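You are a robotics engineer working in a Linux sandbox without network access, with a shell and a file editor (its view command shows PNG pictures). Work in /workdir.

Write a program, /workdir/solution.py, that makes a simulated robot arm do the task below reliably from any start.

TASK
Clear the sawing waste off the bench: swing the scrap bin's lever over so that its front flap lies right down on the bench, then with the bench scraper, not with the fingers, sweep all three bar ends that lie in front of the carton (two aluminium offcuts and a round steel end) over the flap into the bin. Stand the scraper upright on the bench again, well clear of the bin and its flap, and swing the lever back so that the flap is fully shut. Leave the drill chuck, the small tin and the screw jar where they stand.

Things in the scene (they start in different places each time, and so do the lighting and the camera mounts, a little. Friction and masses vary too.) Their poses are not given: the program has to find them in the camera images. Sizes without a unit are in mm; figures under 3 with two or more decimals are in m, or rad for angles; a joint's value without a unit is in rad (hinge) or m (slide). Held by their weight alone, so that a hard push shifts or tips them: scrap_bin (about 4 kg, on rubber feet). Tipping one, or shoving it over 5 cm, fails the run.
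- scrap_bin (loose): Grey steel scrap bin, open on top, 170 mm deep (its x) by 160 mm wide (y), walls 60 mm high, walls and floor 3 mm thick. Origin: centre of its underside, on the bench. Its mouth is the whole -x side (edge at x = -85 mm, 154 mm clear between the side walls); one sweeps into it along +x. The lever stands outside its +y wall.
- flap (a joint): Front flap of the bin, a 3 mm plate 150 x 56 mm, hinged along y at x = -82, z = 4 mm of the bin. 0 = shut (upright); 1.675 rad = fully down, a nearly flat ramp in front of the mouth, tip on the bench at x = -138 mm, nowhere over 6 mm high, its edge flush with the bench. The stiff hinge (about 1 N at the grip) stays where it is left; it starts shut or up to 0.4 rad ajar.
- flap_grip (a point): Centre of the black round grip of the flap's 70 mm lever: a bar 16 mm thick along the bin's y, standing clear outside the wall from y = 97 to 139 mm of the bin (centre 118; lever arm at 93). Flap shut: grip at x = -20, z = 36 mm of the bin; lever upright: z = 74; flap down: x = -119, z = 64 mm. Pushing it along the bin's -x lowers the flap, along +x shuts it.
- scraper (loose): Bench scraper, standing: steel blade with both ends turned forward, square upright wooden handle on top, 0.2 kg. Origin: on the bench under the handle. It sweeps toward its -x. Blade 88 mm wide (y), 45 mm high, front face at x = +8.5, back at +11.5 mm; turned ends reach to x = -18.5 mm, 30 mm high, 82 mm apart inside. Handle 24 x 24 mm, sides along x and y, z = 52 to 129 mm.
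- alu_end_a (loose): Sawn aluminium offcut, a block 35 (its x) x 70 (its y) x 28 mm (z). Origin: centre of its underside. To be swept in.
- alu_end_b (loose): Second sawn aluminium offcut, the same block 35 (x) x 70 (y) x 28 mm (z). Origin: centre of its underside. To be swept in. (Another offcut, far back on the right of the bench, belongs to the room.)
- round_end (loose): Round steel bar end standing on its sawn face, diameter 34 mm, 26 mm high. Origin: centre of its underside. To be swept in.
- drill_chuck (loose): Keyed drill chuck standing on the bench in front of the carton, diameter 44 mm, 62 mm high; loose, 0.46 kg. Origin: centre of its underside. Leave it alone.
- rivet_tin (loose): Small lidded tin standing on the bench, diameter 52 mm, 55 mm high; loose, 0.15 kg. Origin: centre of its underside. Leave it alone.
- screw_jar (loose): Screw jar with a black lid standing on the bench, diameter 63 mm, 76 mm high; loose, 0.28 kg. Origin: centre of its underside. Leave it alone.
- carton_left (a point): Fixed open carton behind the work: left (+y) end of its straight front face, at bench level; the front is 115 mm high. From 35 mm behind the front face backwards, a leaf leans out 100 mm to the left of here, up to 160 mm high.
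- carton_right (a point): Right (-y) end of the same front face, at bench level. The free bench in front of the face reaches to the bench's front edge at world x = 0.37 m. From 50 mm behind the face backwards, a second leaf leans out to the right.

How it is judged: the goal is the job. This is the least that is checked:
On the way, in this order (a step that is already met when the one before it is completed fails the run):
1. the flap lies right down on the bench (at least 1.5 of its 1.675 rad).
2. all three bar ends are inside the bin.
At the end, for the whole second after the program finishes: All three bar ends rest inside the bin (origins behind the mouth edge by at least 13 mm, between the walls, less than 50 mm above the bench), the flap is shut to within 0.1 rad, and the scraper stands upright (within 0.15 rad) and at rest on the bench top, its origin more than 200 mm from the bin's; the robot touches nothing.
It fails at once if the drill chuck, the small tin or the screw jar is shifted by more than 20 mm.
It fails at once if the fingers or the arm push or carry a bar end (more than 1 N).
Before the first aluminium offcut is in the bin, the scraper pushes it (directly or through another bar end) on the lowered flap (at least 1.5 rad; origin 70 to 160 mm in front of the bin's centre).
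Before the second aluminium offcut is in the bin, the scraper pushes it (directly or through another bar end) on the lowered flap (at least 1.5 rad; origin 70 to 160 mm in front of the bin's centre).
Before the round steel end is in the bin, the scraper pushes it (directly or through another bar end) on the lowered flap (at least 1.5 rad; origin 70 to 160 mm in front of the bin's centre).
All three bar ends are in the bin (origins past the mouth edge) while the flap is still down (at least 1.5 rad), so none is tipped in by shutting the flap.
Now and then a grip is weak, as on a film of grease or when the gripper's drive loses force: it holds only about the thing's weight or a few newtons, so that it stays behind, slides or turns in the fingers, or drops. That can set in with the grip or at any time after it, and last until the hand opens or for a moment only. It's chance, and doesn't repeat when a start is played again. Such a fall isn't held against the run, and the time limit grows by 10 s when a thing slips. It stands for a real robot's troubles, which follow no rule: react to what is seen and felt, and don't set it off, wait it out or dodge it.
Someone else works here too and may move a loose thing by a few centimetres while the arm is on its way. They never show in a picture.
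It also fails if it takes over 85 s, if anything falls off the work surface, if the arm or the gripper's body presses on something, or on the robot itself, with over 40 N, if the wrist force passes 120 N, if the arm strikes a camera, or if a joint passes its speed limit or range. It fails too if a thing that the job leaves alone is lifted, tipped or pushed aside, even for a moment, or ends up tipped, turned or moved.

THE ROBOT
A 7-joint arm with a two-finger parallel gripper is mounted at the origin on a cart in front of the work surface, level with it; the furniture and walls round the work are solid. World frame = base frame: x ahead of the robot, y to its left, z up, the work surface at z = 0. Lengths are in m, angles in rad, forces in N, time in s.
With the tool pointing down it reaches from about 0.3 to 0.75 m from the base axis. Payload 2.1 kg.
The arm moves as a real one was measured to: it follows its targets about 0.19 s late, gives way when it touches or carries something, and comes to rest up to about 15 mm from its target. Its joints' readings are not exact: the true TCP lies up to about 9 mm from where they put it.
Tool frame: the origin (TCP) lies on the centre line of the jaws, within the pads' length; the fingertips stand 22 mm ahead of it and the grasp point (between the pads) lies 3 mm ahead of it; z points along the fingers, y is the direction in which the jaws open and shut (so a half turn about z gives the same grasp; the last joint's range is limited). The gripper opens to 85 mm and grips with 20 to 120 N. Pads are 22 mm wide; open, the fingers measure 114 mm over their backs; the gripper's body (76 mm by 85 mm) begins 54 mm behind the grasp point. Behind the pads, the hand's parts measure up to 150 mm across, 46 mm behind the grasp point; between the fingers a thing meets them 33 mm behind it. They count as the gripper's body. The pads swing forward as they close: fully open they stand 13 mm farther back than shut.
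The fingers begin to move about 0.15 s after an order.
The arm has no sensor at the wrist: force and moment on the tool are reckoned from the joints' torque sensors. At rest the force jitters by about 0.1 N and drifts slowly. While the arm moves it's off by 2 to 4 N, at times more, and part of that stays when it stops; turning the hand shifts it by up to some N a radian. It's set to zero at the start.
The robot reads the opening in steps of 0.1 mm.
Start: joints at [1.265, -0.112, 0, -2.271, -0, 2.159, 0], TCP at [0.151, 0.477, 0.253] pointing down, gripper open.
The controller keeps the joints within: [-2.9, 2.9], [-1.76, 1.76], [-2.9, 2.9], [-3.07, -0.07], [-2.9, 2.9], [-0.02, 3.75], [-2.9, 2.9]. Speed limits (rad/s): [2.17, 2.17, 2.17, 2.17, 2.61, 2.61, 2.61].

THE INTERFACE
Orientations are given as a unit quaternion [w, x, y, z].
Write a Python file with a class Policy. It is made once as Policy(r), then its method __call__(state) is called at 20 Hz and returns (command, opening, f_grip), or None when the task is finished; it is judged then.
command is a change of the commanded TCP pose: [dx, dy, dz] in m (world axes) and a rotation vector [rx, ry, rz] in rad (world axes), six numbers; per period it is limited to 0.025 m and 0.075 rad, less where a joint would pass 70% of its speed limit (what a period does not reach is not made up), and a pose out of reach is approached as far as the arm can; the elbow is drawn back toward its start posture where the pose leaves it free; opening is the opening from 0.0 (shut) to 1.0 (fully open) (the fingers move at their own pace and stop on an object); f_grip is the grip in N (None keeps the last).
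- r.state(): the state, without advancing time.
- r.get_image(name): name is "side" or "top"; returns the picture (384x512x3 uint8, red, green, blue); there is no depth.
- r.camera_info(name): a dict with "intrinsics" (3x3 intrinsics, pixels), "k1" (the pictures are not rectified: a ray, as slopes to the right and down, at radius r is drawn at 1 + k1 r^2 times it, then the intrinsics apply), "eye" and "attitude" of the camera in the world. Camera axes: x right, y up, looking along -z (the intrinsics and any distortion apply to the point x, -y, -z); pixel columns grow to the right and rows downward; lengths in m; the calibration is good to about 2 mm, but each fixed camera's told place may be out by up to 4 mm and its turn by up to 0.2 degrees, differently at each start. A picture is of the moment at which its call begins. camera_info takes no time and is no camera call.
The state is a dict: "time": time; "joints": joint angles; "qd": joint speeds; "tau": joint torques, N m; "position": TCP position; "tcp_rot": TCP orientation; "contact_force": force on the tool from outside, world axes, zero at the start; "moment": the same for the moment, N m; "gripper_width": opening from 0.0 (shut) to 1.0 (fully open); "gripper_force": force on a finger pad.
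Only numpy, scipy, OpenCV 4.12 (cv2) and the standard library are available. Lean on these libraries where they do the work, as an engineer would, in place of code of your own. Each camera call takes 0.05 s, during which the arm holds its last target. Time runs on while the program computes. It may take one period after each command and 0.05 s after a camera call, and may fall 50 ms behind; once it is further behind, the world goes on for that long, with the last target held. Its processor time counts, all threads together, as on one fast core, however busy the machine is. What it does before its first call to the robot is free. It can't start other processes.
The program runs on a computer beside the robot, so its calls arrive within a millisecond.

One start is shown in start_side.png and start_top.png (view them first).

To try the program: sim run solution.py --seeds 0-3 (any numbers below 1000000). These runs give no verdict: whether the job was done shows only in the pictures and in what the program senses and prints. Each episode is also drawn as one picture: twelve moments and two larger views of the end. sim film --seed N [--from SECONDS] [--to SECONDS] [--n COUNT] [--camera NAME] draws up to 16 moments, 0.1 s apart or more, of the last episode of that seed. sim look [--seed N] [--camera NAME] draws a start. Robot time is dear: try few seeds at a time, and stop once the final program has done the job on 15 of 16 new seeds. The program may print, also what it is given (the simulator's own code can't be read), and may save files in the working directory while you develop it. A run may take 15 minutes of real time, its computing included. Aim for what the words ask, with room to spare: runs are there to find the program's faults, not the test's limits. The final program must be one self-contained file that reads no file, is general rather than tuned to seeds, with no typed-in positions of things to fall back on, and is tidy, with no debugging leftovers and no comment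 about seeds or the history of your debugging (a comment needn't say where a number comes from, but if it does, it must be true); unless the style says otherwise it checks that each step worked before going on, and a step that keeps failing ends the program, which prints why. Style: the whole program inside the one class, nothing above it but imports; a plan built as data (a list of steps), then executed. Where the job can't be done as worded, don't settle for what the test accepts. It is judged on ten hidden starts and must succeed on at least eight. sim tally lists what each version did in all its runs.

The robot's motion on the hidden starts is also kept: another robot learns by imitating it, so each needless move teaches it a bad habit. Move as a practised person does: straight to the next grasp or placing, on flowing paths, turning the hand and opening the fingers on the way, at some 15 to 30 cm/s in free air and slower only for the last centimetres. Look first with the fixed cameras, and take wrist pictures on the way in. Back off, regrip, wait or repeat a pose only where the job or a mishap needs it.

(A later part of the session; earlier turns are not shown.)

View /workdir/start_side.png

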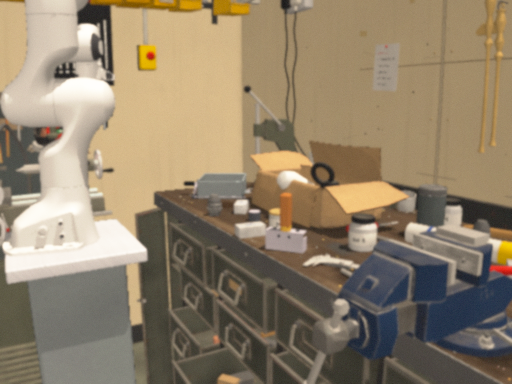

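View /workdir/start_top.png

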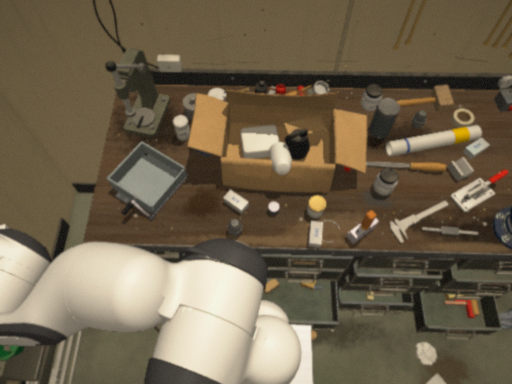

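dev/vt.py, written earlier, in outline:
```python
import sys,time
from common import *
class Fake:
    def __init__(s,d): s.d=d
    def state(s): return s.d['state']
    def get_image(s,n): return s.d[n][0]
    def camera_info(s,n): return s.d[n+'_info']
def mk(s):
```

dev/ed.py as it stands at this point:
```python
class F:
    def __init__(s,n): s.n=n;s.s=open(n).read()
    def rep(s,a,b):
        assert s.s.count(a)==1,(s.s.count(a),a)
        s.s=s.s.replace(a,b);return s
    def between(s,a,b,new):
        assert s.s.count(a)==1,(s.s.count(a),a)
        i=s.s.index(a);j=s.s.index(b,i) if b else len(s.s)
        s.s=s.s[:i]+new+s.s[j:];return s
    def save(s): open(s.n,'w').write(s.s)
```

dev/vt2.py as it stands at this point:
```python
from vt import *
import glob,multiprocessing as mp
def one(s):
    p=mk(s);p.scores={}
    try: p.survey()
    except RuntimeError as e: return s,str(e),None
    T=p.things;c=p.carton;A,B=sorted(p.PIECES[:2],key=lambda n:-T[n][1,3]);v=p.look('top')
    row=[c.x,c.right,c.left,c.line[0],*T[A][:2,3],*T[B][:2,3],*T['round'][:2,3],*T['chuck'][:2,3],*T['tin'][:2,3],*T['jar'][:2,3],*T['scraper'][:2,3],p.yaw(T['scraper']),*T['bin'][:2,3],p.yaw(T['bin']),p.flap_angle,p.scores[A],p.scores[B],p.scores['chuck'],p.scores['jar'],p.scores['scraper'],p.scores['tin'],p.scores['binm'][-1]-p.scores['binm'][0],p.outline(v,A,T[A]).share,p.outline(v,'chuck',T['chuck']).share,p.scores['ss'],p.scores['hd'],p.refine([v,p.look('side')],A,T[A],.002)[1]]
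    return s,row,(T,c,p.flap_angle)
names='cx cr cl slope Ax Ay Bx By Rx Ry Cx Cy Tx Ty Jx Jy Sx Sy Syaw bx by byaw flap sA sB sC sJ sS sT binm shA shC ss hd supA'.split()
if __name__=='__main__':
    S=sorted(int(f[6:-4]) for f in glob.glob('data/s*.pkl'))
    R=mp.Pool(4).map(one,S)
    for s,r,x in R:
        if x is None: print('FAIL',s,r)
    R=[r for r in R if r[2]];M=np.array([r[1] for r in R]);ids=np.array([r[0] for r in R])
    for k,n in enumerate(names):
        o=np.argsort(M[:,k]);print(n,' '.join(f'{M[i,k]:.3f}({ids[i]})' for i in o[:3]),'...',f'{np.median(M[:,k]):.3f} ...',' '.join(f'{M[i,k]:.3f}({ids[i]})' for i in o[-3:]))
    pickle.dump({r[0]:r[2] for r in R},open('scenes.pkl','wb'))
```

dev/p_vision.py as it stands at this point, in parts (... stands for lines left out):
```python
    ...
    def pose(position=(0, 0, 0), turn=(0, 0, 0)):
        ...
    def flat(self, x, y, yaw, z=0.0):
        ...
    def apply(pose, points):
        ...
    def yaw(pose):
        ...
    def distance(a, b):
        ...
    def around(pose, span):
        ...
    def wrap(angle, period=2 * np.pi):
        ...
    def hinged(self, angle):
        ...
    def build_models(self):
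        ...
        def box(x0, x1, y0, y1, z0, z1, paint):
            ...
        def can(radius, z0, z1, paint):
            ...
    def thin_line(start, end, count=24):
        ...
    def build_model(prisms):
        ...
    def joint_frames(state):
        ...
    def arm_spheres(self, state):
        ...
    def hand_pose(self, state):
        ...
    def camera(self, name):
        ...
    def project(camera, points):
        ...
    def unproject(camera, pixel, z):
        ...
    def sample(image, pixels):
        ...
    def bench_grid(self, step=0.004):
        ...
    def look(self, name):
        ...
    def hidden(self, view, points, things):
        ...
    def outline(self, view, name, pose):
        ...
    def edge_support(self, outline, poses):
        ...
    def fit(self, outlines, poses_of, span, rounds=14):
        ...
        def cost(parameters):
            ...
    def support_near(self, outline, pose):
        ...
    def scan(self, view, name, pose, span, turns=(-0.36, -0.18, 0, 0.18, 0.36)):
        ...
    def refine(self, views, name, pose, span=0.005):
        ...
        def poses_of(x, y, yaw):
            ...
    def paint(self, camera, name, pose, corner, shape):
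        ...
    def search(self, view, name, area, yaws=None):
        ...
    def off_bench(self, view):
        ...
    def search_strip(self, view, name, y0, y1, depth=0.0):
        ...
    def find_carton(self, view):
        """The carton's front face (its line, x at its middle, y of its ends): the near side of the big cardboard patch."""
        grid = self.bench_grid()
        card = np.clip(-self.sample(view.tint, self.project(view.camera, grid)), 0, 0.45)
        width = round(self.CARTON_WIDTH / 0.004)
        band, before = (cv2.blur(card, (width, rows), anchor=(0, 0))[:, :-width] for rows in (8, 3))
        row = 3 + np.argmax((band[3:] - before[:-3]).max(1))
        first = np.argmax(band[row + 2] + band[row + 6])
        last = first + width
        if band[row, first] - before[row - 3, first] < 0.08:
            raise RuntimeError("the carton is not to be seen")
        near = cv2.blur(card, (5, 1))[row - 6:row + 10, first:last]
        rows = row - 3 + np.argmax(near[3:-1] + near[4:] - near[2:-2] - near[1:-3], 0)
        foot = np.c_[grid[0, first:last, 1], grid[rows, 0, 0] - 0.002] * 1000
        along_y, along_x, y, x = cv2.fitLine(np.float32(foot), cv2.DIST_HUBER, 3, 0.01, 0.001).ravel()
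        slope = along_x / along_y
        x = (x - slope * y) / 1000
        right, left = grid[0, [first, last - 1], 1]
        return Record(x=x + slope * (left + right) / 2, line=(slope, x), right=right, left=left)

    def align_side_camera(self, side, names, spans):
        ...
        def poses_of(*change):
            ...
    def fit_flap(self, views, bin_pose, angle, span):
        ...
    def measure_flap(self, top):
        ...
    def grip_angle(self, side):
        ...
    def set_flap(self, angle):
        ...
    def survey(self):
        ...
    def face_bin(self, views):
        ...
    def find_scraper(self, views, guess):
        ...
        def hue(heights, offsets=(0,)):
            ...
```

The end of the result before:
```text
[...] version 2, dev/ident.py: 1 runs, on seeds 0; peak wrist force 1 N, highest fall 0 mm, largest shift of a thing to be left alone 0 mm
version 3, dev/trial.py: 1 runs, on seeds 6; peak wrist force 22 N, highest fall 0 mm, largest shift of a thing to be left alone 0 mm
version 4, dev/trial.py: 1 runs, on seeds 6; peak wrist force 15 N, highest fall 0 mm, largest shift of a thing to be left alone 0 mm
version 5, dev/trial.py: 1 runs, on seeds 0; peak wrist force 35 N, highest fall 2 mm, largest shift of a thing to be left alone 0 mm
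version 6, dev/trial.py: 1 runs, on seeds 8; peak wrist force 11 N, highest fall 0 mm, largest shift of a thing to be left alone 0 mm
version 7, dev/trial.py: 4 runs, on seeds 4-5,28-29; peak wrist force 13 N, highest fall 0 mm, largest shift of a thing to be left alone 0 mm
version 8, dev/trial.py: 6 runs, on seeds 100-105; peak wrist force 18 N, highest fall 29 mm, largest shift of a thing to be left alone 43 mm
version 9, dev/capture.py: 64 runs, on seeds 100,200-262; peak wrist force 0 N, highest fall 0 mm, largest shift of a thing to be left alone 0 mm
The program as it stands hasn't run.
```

```bash
cd /workdir/dev && sed -n 268,385p p_main.py; cat common.py pt.py
```

```bash
cd /workdir/dev && cat > c219.py <<'E'
from vt import *
ims=[]
for s in (219,236,100,5,224,237):
    p=mk(s);v=p.look('top');g=p.bench_grid();px=p.project(v.camera,g)
    im=p.sample(p.robot.d['top'][0],px);t=np.clip(-p.sample(v.tint,px),0,.45)/.45*255;sh=p.sample(v.shine,px).clip(0,1)*255
    c=p.find_carton(v)
    im=np.ascontiguousarray(im)
    for y in (c.left,c.right): cv2.circle(im,(int((y+.5)/.004),int((c.x-.37)/.004)),2,(0,255,0),-1)
    ims.append(np.hstack([im,np.dstack([t]*3),np.dstack([sh]*3)]).astype(np.uint8))
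save('z1',cv2.resize(np.vstack(ims),None,fx=2,fy=2))
E
python3 c219.py
```

View /workdir/pics/z1.png

```text
    def set_down(self, spot, relevant=frozenset()):
        """Lower the scraper at a spot until the bench is felt, and open the fingers."""
        yaw = self.goal[3] if self.slipped else (self.goal[3] - np.pi / 2) / 2
        if not (yield from self.carry(self.goals(np.r_[spot, 0.004], yaw), relevant)):
            return False
        self.pressing, rest = True, self.force()
        yield from self.follow([self.goal - [0, 0, 0.035, 0, 0, 0]], 0.03,
                               lambda: (self.force() - rest)[2] > 4 or not self.holding)
        self.goal[2] = self.here()[2] - 0.002
        self.note("park", self.force() - rest, self.here())
        self.pressing = False
        if not self.holding:
            return False
        self.release(0.0)
        yield from self.wait(0.4, lambda: self.width() > 0.028)
        return True

    # ------------------------------------------------------------------ moves

    def goals(self, places, yaws):
        """Goal rows (x, y, z, yaw, tilt x, tilt y), the yaw wound so that the wrist stays in range."""
        places = np.asarray(places, float)
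        middle = np.arctan2(places[..., 1], places[..., 0]) - np.pi / 2
        yaws = middle + self.wrap(yaws - middle)
        return np.concatenate([places, np.stack([yaws, 0 * yaws, 0 * yaws], -1)], -1)

    @staticmethod
    def lengths(path):
        """Distance along a path, a radian of turn counting as 0.17 m."""
        steps = np.diff(path, axis=0) * [1, 1, 1, 0.17, 0.17, 0.17]
        return np.r_[0, np.cumsum(np.linalg.norm(steps, axis=1) + 1e-9)]

    def rounded(self, corners, radius):
        """A polyline resampled every 2 mm with its corners rounded."""
        run = self.lengths(np.array(corners))
        path = make_interp_spline(run, corners, k=1)(np.linspace(0, run[-1], int(run[-1] / 0.002) + 2))
        if not radius:
            return path
        pad = int(2000 * radius)
        path = np.pad(path, ((pad, pad), (0, 0)), "reflect", reflect_type="odd")
        return gaussian_filter1d(path, radius / 0.002, axis=0)[pad:-pad]

    def follow(self, path, speed, halt=lambda: False, ease=True, flow=0.05):
        """Move the goal along a path, slower in bends and, if `ease`, over the last centimetres;
        `flow` is the speed handed on to the next move. False if `halt` cut it short."""
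        corners = np.vstack([self.goal, path])
        path = self.rounded(corners, 0)
        run = self.lengths(path)
        limit = np.interp(run, self.lengths(corners)[1:], np.broadcast_to(speed, len(corners) - 1))
        bend = np.gradient(np.gradient(gaussian_filter1d(path[:, :3], 3, axis=0, mode="nearest"), run, axis=0), run, axis=0)
        bend[:8] = bend[-8:] = 0
        limit = np.minimum(limit, np.sqrt(0.6 / (np.linalg.norm(bend, axis=1) + 1e-6)))
        outward = np.gradient(np.hypot(path[:, 0], path[:, 1]), run)
        limit = np.minimum(limit, 0.16 / (np.abs(outward) + 1e-6))
        if ease:
            limit = np.minimum(limit, 0.03 + 3.0 * (run[-1] - run))
        limit[[0, -1]] = np.minimum(limit[[0, -1]], [self.flow, flow])
        limit = np.sqrt(np.min(limit ** 2 + 2 * 0.45 * np.abs(run - run[:, None]), 1))
        self.flow = 0.05
        times = np.r_[0, np.cumsum(2 * np.diff(run) / (limit[1:] + limit[:-1]))]
        at, clock = make_interp_spline(times, path, k=1), 0.0
        while clock < times[-1]:
            clock += self.period if clock else 0.05
            self.goal = at(min(clock, times[-1]))
            yield
            if halt():
                return False
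        self.flow = flow
        return True

    def wait(self, seconds, until=lambda: False):
        end = self.state["time"] + seconds
        while self.state["time"] < end - 0.01 and not until():
            yield

    def reach(self, grasp, opening, relevant):
        """Bring the open hand down on a grasp, high enough on the way to pass over the scraper's handle.
        False if something relevant was seen to change."""
        self.opening = opening / 0.085
        over = grasp + [0, 0, 0.072, 0, 0, 0]
        corners = [self.goal, over, grasp]
        way = np.linalg.norm((over - self.goal)[:2])
        if self.goal[2] < 0.17 and way > 0.02:
            at_scraper = self.distance(self.frame(self.goal), self.things["scraper"]) < 0.1
            lifted = self.goal + (over - self.goal) * (0 if at_scraper or way < 0.2 else 0.15)
            corners.insert(1, np.r_[lifted[:2], 0.178, lifted[3:]])
        elif way < 0.02 and self.goal[2] < over[2]:
            over[2] = max(self.goal[2], grasp[2])
        if not (yield from self.follow(self.rounded(corners, 0.018), self.FREE_SPEED, lambda: self.news & relevant)):
            return False
        yield from self.wait(0.6, lambda: np.linalg.norm(self.here() - grasp[:3]) < 0.006)
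        return not self.news & relevant

    def standing(self):
        """Rows of x, y, radius and height for all that stands on the bench but the scraper."""
        sizes = {"chuck": (0.022, 0.062), "tin": (0.026, 0.055), "jar": (0.032, 0.076), "round": (0.017, 0.026),
                 "block_1": (0.039, 0.028), "block_2": (0.039, 0.028)}
        rows = [(*self.things[name][:2, 3], *size) for name, size in sizes.items()]
        walls = [(x, y, 0.06) for x in np.linspace(-0.085, 0.085, 8) for y in (-0.08, 0.08)]
        lever = [(-0.119, 0.1, 0.072), (-0.119, 0.135, 0.072)]
        return np.array(rows + [(x, y, 0.005, z) for x, y, z in self.apply(self.things["bin"], walls + lever)])

    def carry(self, end, relevant):
        """Carry the scraper to a pose on the bench, no higher than it takes to clear what is in the way."""
        corners = [self.goal, end]
        for y in sorted((self.carton.right - 0.05, self.carton.left + 0.05), key=lambda y: abs(y - self.goal[1])):
            if (y - self.goal[1]) * (end[1] - y) > 0:
                via = self.goal + (end - self.goal) * (y - self.goal[1]) / (end[1] - self.goal[1])
                corners.insert(-1, np.r_[min(via[0], self.carton.x - 0.068), via[1:]])
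        path = self.rounded(corners, 0.02)
        run = self.lengths(path * [1, 1, 0, 0, 0, 0])
        rows = self.standing()
        gaps = self.gaps(path[:, 0] + 1j * path[:, 1], path[:, 3], 0.0185, 0.044, rows)
        need = np.where(gaps < 0.022, rows[:, 3] + 0.016, 0.025).max(1)
        need = np.minimum(np.maximum.accumulate(need), np.maximum.accumulate(need[::-1])[::-1])
        path[:, 2] = np.max(need - 0.25 * np.abs(run - run[:, None]), 1)
        path = self.rounded(np.vstack([self.goal, path, end]), 0.009)

import numpy as np, cv2, pickle
from scipy.spatial.transform import Rotation as Rot
def load(s): return pickle.load(open(f'/workdir/dev/data/s{s}.pkl','rb'))
def proj(info,P):
    q=info['attitude'];R=Rot.from_quat([q[1],q[2],q[3],q[0]]).as_matrix()
    c=(np.asarray(P,float)-info['eye'])@R
    u=np.stack([c[...,0]/-c[...,2],-c[...,1]/-c[...,2]],-1)
    u=u*(1+info['k1']*(u**2).sum(-1,keepdims=True))
    K=info['intrinsics'];return u*[K[0,0],K[1,1]]+K[:2,2]
def ortho(img,info,z,x0=.33,x1=.80,y0=-.5,y1=.6,res=.001):
    X,Y=np.meshgrid(np.arange(x1,x0,-res),np.arange(y1,y0,-res),indexing='ij')
    p=proj(info,np.stack([X,Y,np.full_like(X,z)],-1)).astype(np.float32)
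    return cv2.remap(img,p[...,0],p[...,1],cv2.INTER_CUBIC)
def save(n,im): cv2.imwrite('/workdir/pics/'+n+'.png',np.clip(im,0,255).astype(np.uint8)[...,::-1])
def plot(name,panels,W=1700,H=210):
    out=[]
    cols=[(220,0,0),(0,150,0),(0,0,255),(200,150,0),(0,0,0),(200,0,200),(0,170,170)]
    for title,t,Y in panels:
        Y=np.asarray(Y,float).reshape(len(t),-1);t=np.asarray(t);im=np.full((H,W,3),255,np.uint8)
        lo,hi=np.nanmin(Y),np.nanmax(Y);hi+=1e-9
        X=lambda a:60+(a-t[0])/(t[-1]-t[0])*(W-70);V=lambda a:H-15-(a-lo)/(hi-lo)*(H-30)
        for k in range(int(t[0])+1,int(t[-1])+1):
            cv2.line(im,(int(X(k)),0),(int(X(k)),H),(225,225,225));cv2.putText(im,str(k),(int(X(k))-5,H-2),0,.35,(0,0,0))
        st=10**np.floor(np.log10((hi-lo)/2.5));st*=1 if (hi-lo)/st<8 else 2 if (hi-lo)/st<16 else 5
        for v in np.arange(np.ceil(lo/st)*st,hi,st):
            cv2.line(im,(55,int(V(v))),(W,int(V(v))),(225,225,225));cv2.putText(im,f'{v+0:.3g}' if abs(v)>1e-9 else '0',(2,int(V(v))+4),0,.4,(0,0,0))
        for k in range(Y.shape[1]): cv2.polylines(im,[np.int32(np.c_[X(t),V(Y[:,k])]*8)],False,cols[k],1,cv2.LINE_AA,3)
        cv2.putText(im,title,(70,14),0,.5,(0,0,0));out.append(im)
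    save(name,np.vstack(out))
import time,sys
from common import *
exec(open('p_head.py').read()+open('p_vision.py').read()+open('p_plan.py').read())
scenes=pickle.load(open('scenes.pkl','rb'))
BOX=[(8.5,11.5,-44,44),(-18.5,8.5,-44,-41),(-18.5,8.5,41,44)]
def cross(a,b): return (np.conj(a)*b).imag
def push(p,name,sw,N=40,seed=0,sig=.003):
    """quasi-static pushing with errors; returns min clearances and final piece pose in scraper frame"""
    g=np.random.default_rng(seed);T=p.things[name]
    err=g.normal(0,sig,N)+1j*g.normal(0,sig,N);eyaw=g.normal(0,.03,N);mu=g.uniform(.2,.9,N)
    c=np.full(N,T[0,3]+1j*T[1,3]);th=p.yaw(T)+g.normal(0,.03,N);rnd=name=='round';c2=(.0115 if rnd else .0205)**2
    b=sw.blade;s=np.r_[0,np.cumsum(np.hypot(np.hypot(*np.diff(b[:,:2],axis=0).T),.04*np.diff(b[:,2])))];u=np.arange(0,s[-1],.001)
    B=np.c_[[np.interp(u,s,b[:,k]) for k in range(3)]].T
    cor=np.array([.0175+.035j,.0175-.035j,-.0175+.035j,-.0175-.035j]);tips=np.array([-.0185+.0425j,-.0185-.0425j])
    clear=np.full(N,1.);cart=np.full(N,1.);edge=np.full(N,1.);land=None;prev=None
    for k,(x,y,a) in enumerate(B):
        o=x+1j*y+err;R=np.exp(1j*(a+eyaw))
        if prev is None: prev=(o,R)
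        c0,th0=c.copy(),th.copy()
        for it in range(3):
            for j in range(6):
                E=np.exp(1j*th)
                if j<4:
                    if rnd:
                        if j==3: continue
                        pt=c+.017*R*[1,1j,-1j][j]
                    else: pt=c+cor[j]*E
                    l=(pt-o)/R;d1=np.where((abs(l.imag)<.044)&(l.real<.014),l.real-.0085,-1);d2=np.where((l.real>-.0185)&(l.real<.011)&(abs(l.imag)<.0428),abs(l.imag)-.041,-1)
                    pen=np.maximum(d1,d2);n=np.where(d1>d2,-R,-1j*R*np.sign(l.imag))
                else:
                    pt=o+tips[j-4]*R;l=(pt-c)/E
                    if rnd: pen=.0185-abs(l);n=-l/abs(l)*E
                    else:
                        dx,dy=.019-abs(l.real),.0365-abs(l.imag);pen=np.minimum(dx,dy);n=np.where(dx<dy,-np.sign(l.real)*E,-1j*np.sign(l.imag)*E)
                if k==0 and it==0: land=(pen>.0005) if land is None else land|(pen>.0005)
                pen=np.clip(pen,0,.003)
                if not pen.any(): continue
                r=pt-c;tn=1j*n;rn,rt=cross(r,n),cross(r,tn)
                slip=(np.conj(tn)*((pt-(prev[0]+(pt-o)/R*prev[1]))-(c-c0+1j*r*(th-th0)))).real
                A,Bb,D=1+rn*rn/c2,rn*rt/c2,1+rt*rt/c2;det=A*D-Bb*Bb
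                fn=(D*pen-Bb*slip)/det;ft=(A*slip-Bb*pen)/det
                sl=(abs(ft)>mu*fn);m=mu*np.sign(ft);fn=np.where(sl,pen/np.maximum(A+Bb*m,.3),fn);ft=np.where(sl,m*fn,ft)
                fn*=pen>0;ft*=pen>0
                c=c+fn*n+ft*tn;th=th+(fn*rn+ft*rt)/c2
        prev=(o,R)
        if k%3==0:
          for gname in p.GUARDED:
            q=p.things[gname];q=q[0,3]+1j*q[1,3];l=(q-o)/R+.0035
            d=np.hypot(np.maximum(abs(l.real)-.015,0),np.maximum(abs(l.imag)-.044,0));l=(q-c)/np.exp(1j*th)
            d=np.minimum(d,abs(l)-.017 if rnd else np.hypot(np.maximum(abs(l.real)-.0175,0),np.maximum(abs(l.imag)-.035,0)))
            clear=np.minimum(clear,d-p.RADIUS[gname])
          for z in (.0115+.044j,.0115-.044j,-.0185+.044j,-.0185-.044j):
            w=o+z*R;cart=np.minimum(cart,np.where((w.imag<p.carton.left)&(w.imag>p.carton.right),np.polyval(p.carton.line,w.imag)-w.real,1))
          edge=np.minimum(edge,c.real-.37)
    l=(c-o)/R
    return clear,cart,edge,l,p.wrap(th-np.angle(R),np.pi),land
ims=[];sim=len(sys.argv)>1
for s,(things,carton,_) in scenes.items():
    p=Policy();p.things=dict(things);p.carton=carton;p.missing=set();p.models=p.build_models()
    im=np.full((230,620,3),255,np.uint8);px=lambda q:np.int32(np.c_[(.45-q[...,1].ravel())/.0013,(.65-q[...,0].ravel())/.0013]*8)
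    def poly(T,sol,col): cv2.polylines(im,[px(p.apply(T,sol.low))],True,col,1,cv2.LINE_AA,3)
    order=sorted(p.PIECES,key=lambda n:-things[n][1,3])
    for n,col in zip(order,[(255,150,150),(150,220,150),(150,150,255)]):
        t=time.time();sw=p.plan_sweep(n);t=time.time()-t
        for b in sw.blade[[0]+list(range(1,61,5))+[60]]:
            for sol in p.models['scraper'].solids[:3]: poly(p.flat(*b),sol,col)
        out=f'{s} {n[:5]} d{sw.depth*1e3:.0f} cost {sw.cost:.1f} h0 {np.degrees(sw.heading[0]):.0f} skew {np.degrees(sw.skew):.0f} t{t:.2f}'
        if sim:
            cl,ca,ed,l,th,land=push(p,n,sw)
            out+=f' | clear {np.median(cl)*1e3:.0f}/{cl.min()*1e3:.0f} cart {np.median(ca)*1e3:.0f} edge {ed.min()*1e3:.0f} lost {((l.real<-.045)|(abs(l.imag)>.035)).sum()} land {land.sum()} askew {(abs(p.wrap(th,np.pi/2))>.2).sum() if n!="round" else ""}'
        print(out)
        sw.end=p.flat(*sw.piece[-1]);p.things[n]=sw.end;poly(sw.end,p.models[n].solids[0],(200,100,0))
    for n,T in things.items():
        if n not in('flap','scraper'):
            for sol in p.models[n].solids[:4 if n=='bin' else 2]: poly(T,sol,(0,0,0))
    poly(things['bin'],Record(low=np.array([[-.138,-.075,0],[-.138,.075,0],[-.085,.075,0],[-.085,-.075,0]])),(0,0,0))
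    cv2.polylines(im,[px(np.array([[carton.x,carton.left],[carton.x,carton.right]])),px(np.array([[.37,.5],[.37,-.4]]))],False,(0,0,0),1,8,3)
    cv2.putText(im,str(s),(590,20),0,.5,(0,0,0));ims.append(im)
for g in range(2): save(f'o{g}',np.vstack([np.hstack(ims[15*g+i:15*g+i+3]) for i in range(0,15,3)]))
```

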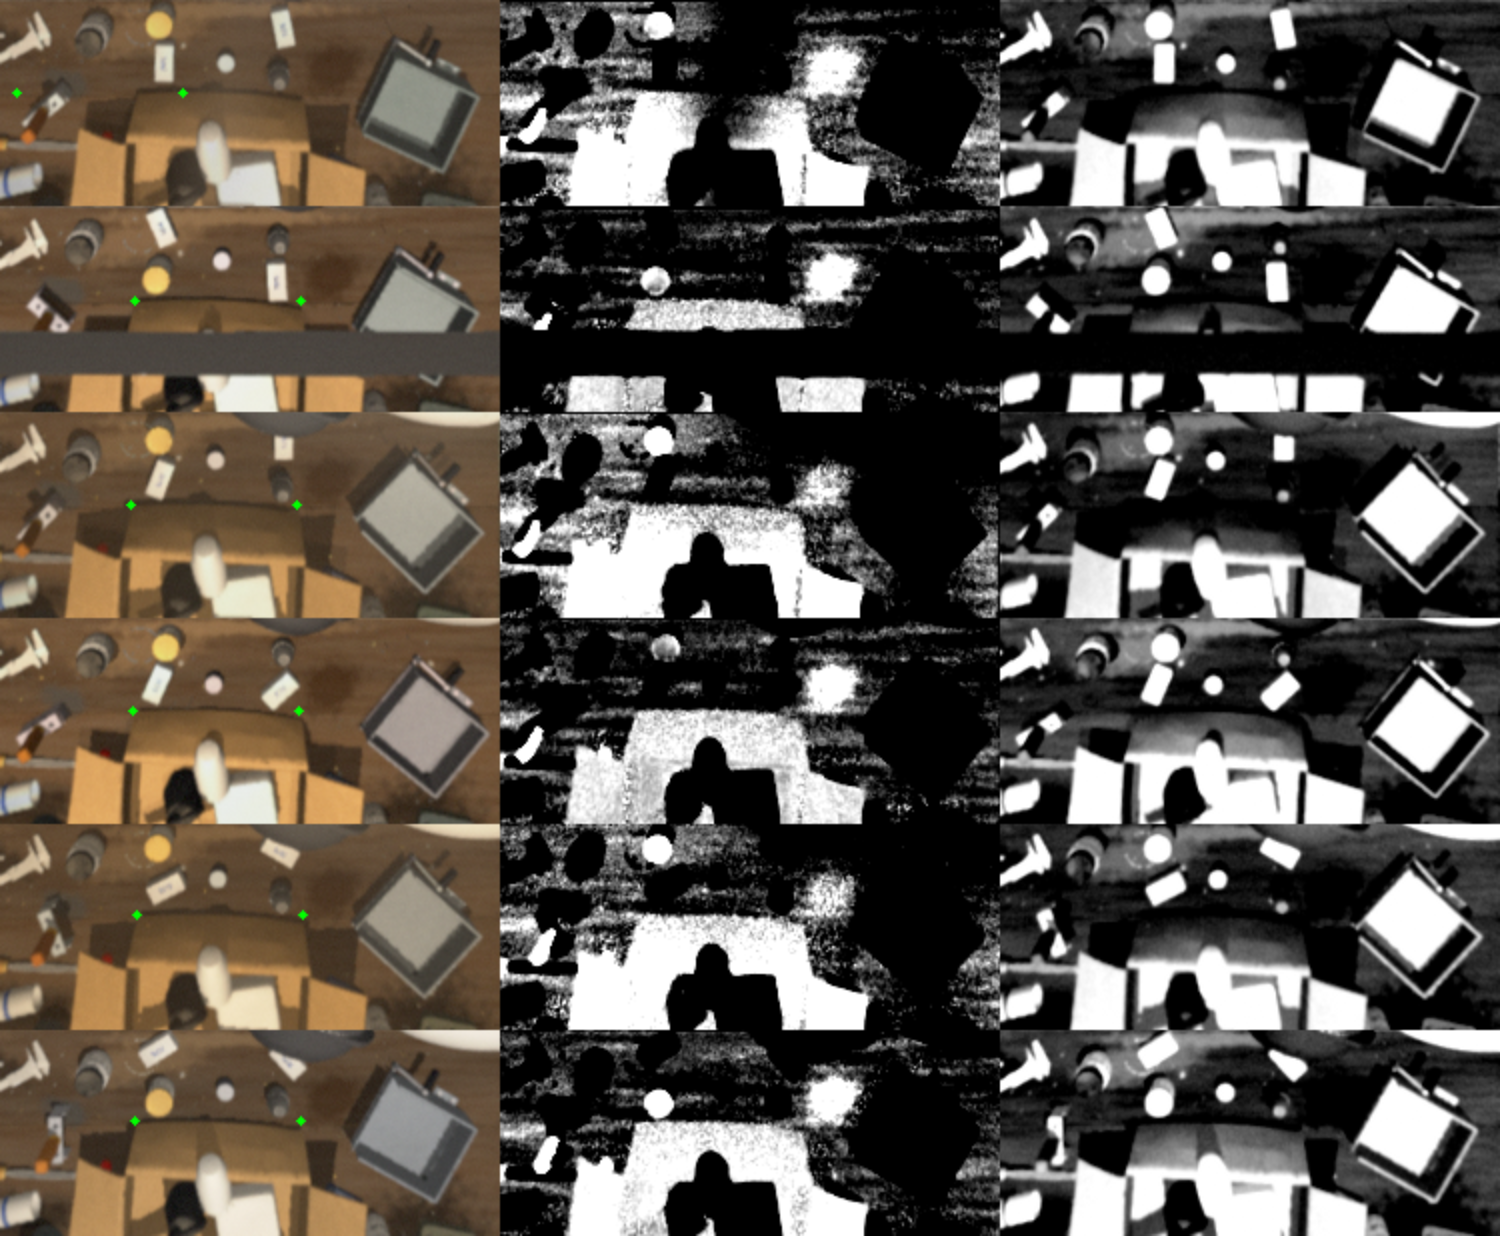

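```bash
cd /workdir/dev && python3 - <<'E'
from ed import F
F('p_vision.py').rep("""        first = np.argmax(band[row + 2] + band[row + 6])
        last = first + width
        if band[row, first] - before[row - 3, first] < 0.08:
""","""        ends = np.repeat([-1, 1, 0.3, 1, -1], [10, 12, width - 24, 12, 10])
        first = 10 + np.argmax(np.correlate(card[row + 2:row + 12].mean(0), ends))
        last = first + width
        if band[row, first] - before[row - 3, first] < 0.08:
""").save()
E
cp scenes.pkl scenes_old.pkl; OMP_NUM_THREADS=1 python3 vt2.py
```

```text
cx 0.548(238) 0.550(4) 0.550(29) ... 0.556 ... 0.562(235) 0.564(21) 0.564(254)
cr -0.240(210) -0.240(100) -0.240(253) ... -0.232 ... -0.228(233) -0.228(262) -0.224(217)
cl 0.092(210) 0.092(100) 0.092(253) ... 0.100 ... 0.104(233) 0.104(262) 0.108(217)
slope -0.000(217) -0.000(242) -0.000(203) ... 0.026 ... 0.047(30) 0.048(245) 0.051(206)
Ax 0.410(17) 0.410(227) 0.411(1) ... 0.425 ... 0.514(13) 0.514(0) 0.516(21)
Ay 0.049(259) 0.049(255) 0.050(210) ... 0.061 ... 0.074(28) 0.074(24) 0.074(19)
Bx 0.394(11) 0.395(227) 0.397(207) ... 0.409 ... 0.496(27) 0.497(235) 0.499(202)
By -0.189(210) -0.186(218) -0.186(200) ... -0.171 ... -0.159(213) -0.159(233) -0.156(217)
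Rx 0.427(257) 0.428(229) 0.429(30) ... 0.466 ... 0.503(13) 0.503(245) 0.507(9)
Ry -0.075(240) -0.074(231) -0.074(20) ... -0.058 ... -0.040(9) -0.038(15) -0.037(1)
Cx 0.411(259) 0.412(241) 0.413(25) ... 0.501 ... 0.514(7) 0.514(22) 0.516(9)
Cy 0.048(20) 0.048(204) 0.049(227) ... 0.061 ... 0.071(14) 0.071(19) 0.075(217)
Tx 0.394(224) 0.396(26) 0.396(25) ... 0.483 ... 0.495(6) 0.498(21) 0.500(254)
Ty -0.190(210) -0.187(20) -0.187(239) ... -0.171 ... -0.157(216) -0.156(19) -0.156(203)
Jx 0.416(259) 0.419(224) 0.422(214) ... 0.455 ... 0.578(226) 0.578(28) 0.578(208)
Jy -0.407(207) -0.406(253) -0.406(210) ... -0.335 ... -0.299(230) -0.296(19) -0.295(203)
Sx 0.419(229) 0.419(257) 0.421(232) ... 0.552 ... 0.581(239) 0.581(31) 0.583(202)
Sy -0.411(5) -0.410(246) -0.410(100) ... -0.383 ... -0.302(0) -0.300(223) -0.300(14)
Syaw -2.613(205) -2.604(201) -2.585(239) ... -1.676 ... -0.547(1) -0.546(28) -0.539(255)
bx 0.542(29) 0.544(11) 0.547(25) ... 0.567 ... 0.582(201) 0.583(9) 0.585(31)
by 0.309(25) 0.310(240) 0.312(215) ... 0.328 ... 0.348(1) 0.348(28) 0.349(19)
byaw 0.790(0) 0.794(209) 0.797(11) ... 0.927 ... 1.110(257) 1.126(230) 1.127(219)
flap 0.000(3) 0.010(13) 0.010(28) ... 0.220 ... 0.400(27) 0.400(208) 0.440(18)
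sA 0.601(237) 0.624(262) 0.681(224) ... 0.992 ... 1.053(259) 1.056(7) 1.061(4)
sB 0.890(203) 0.903(11) 0.906(223) ... 0.969 ... 1.018(235) 1.021(224) 1.029(30)
sC 0.705(30) 0.710(11) 0.726(212) ... 0.915 ... 0.980(260) 0.981(13) 0.983(218)
sJ 0.511(257) 0.550(25) 0.558(15) ... 0.806 ... 1.016(235) 1.024(216) 1.050(256)
sS 0.447(236) 0.631(215) 0.729(243) ... 0.904 ... 1.067(223) 1.079(229) 1.081(245)
sT 0.657(24) 0.658(5) 0.666(243) ... 0.961 ... 1.153(206) 1.170(222) 1.179(13)
binm 1.176(205) 1.414(234) 1.565(236) ... 2.245 ... 2.714(255) 2.842(239) 2.876(2)
shA 0.272(237) 0.370(224) 0.383(262) ... 1.000 ... 1.000(256) 1.000(259) 1.000(261)
shC 0.556(11) 0.556(30) 0.574(28) ... 1.000 ... 1.000(260) 1.000(261) 1.000(262)
ss 1.619(215) 1.684(235) 1.699(239) ... 2.132 ... 2.707(255) 2.787(12) 2.815(232)
hd 0.002(207) 0.002(226) 0.002(20) ... 0.013 ... 0.040(259) 0.042(100) 0.127(236)
supA 2.065(203) 2.243(25) 2.271(234) ... 2.906 ... 3.355(24) 3.372(236) 3.403(243)
```

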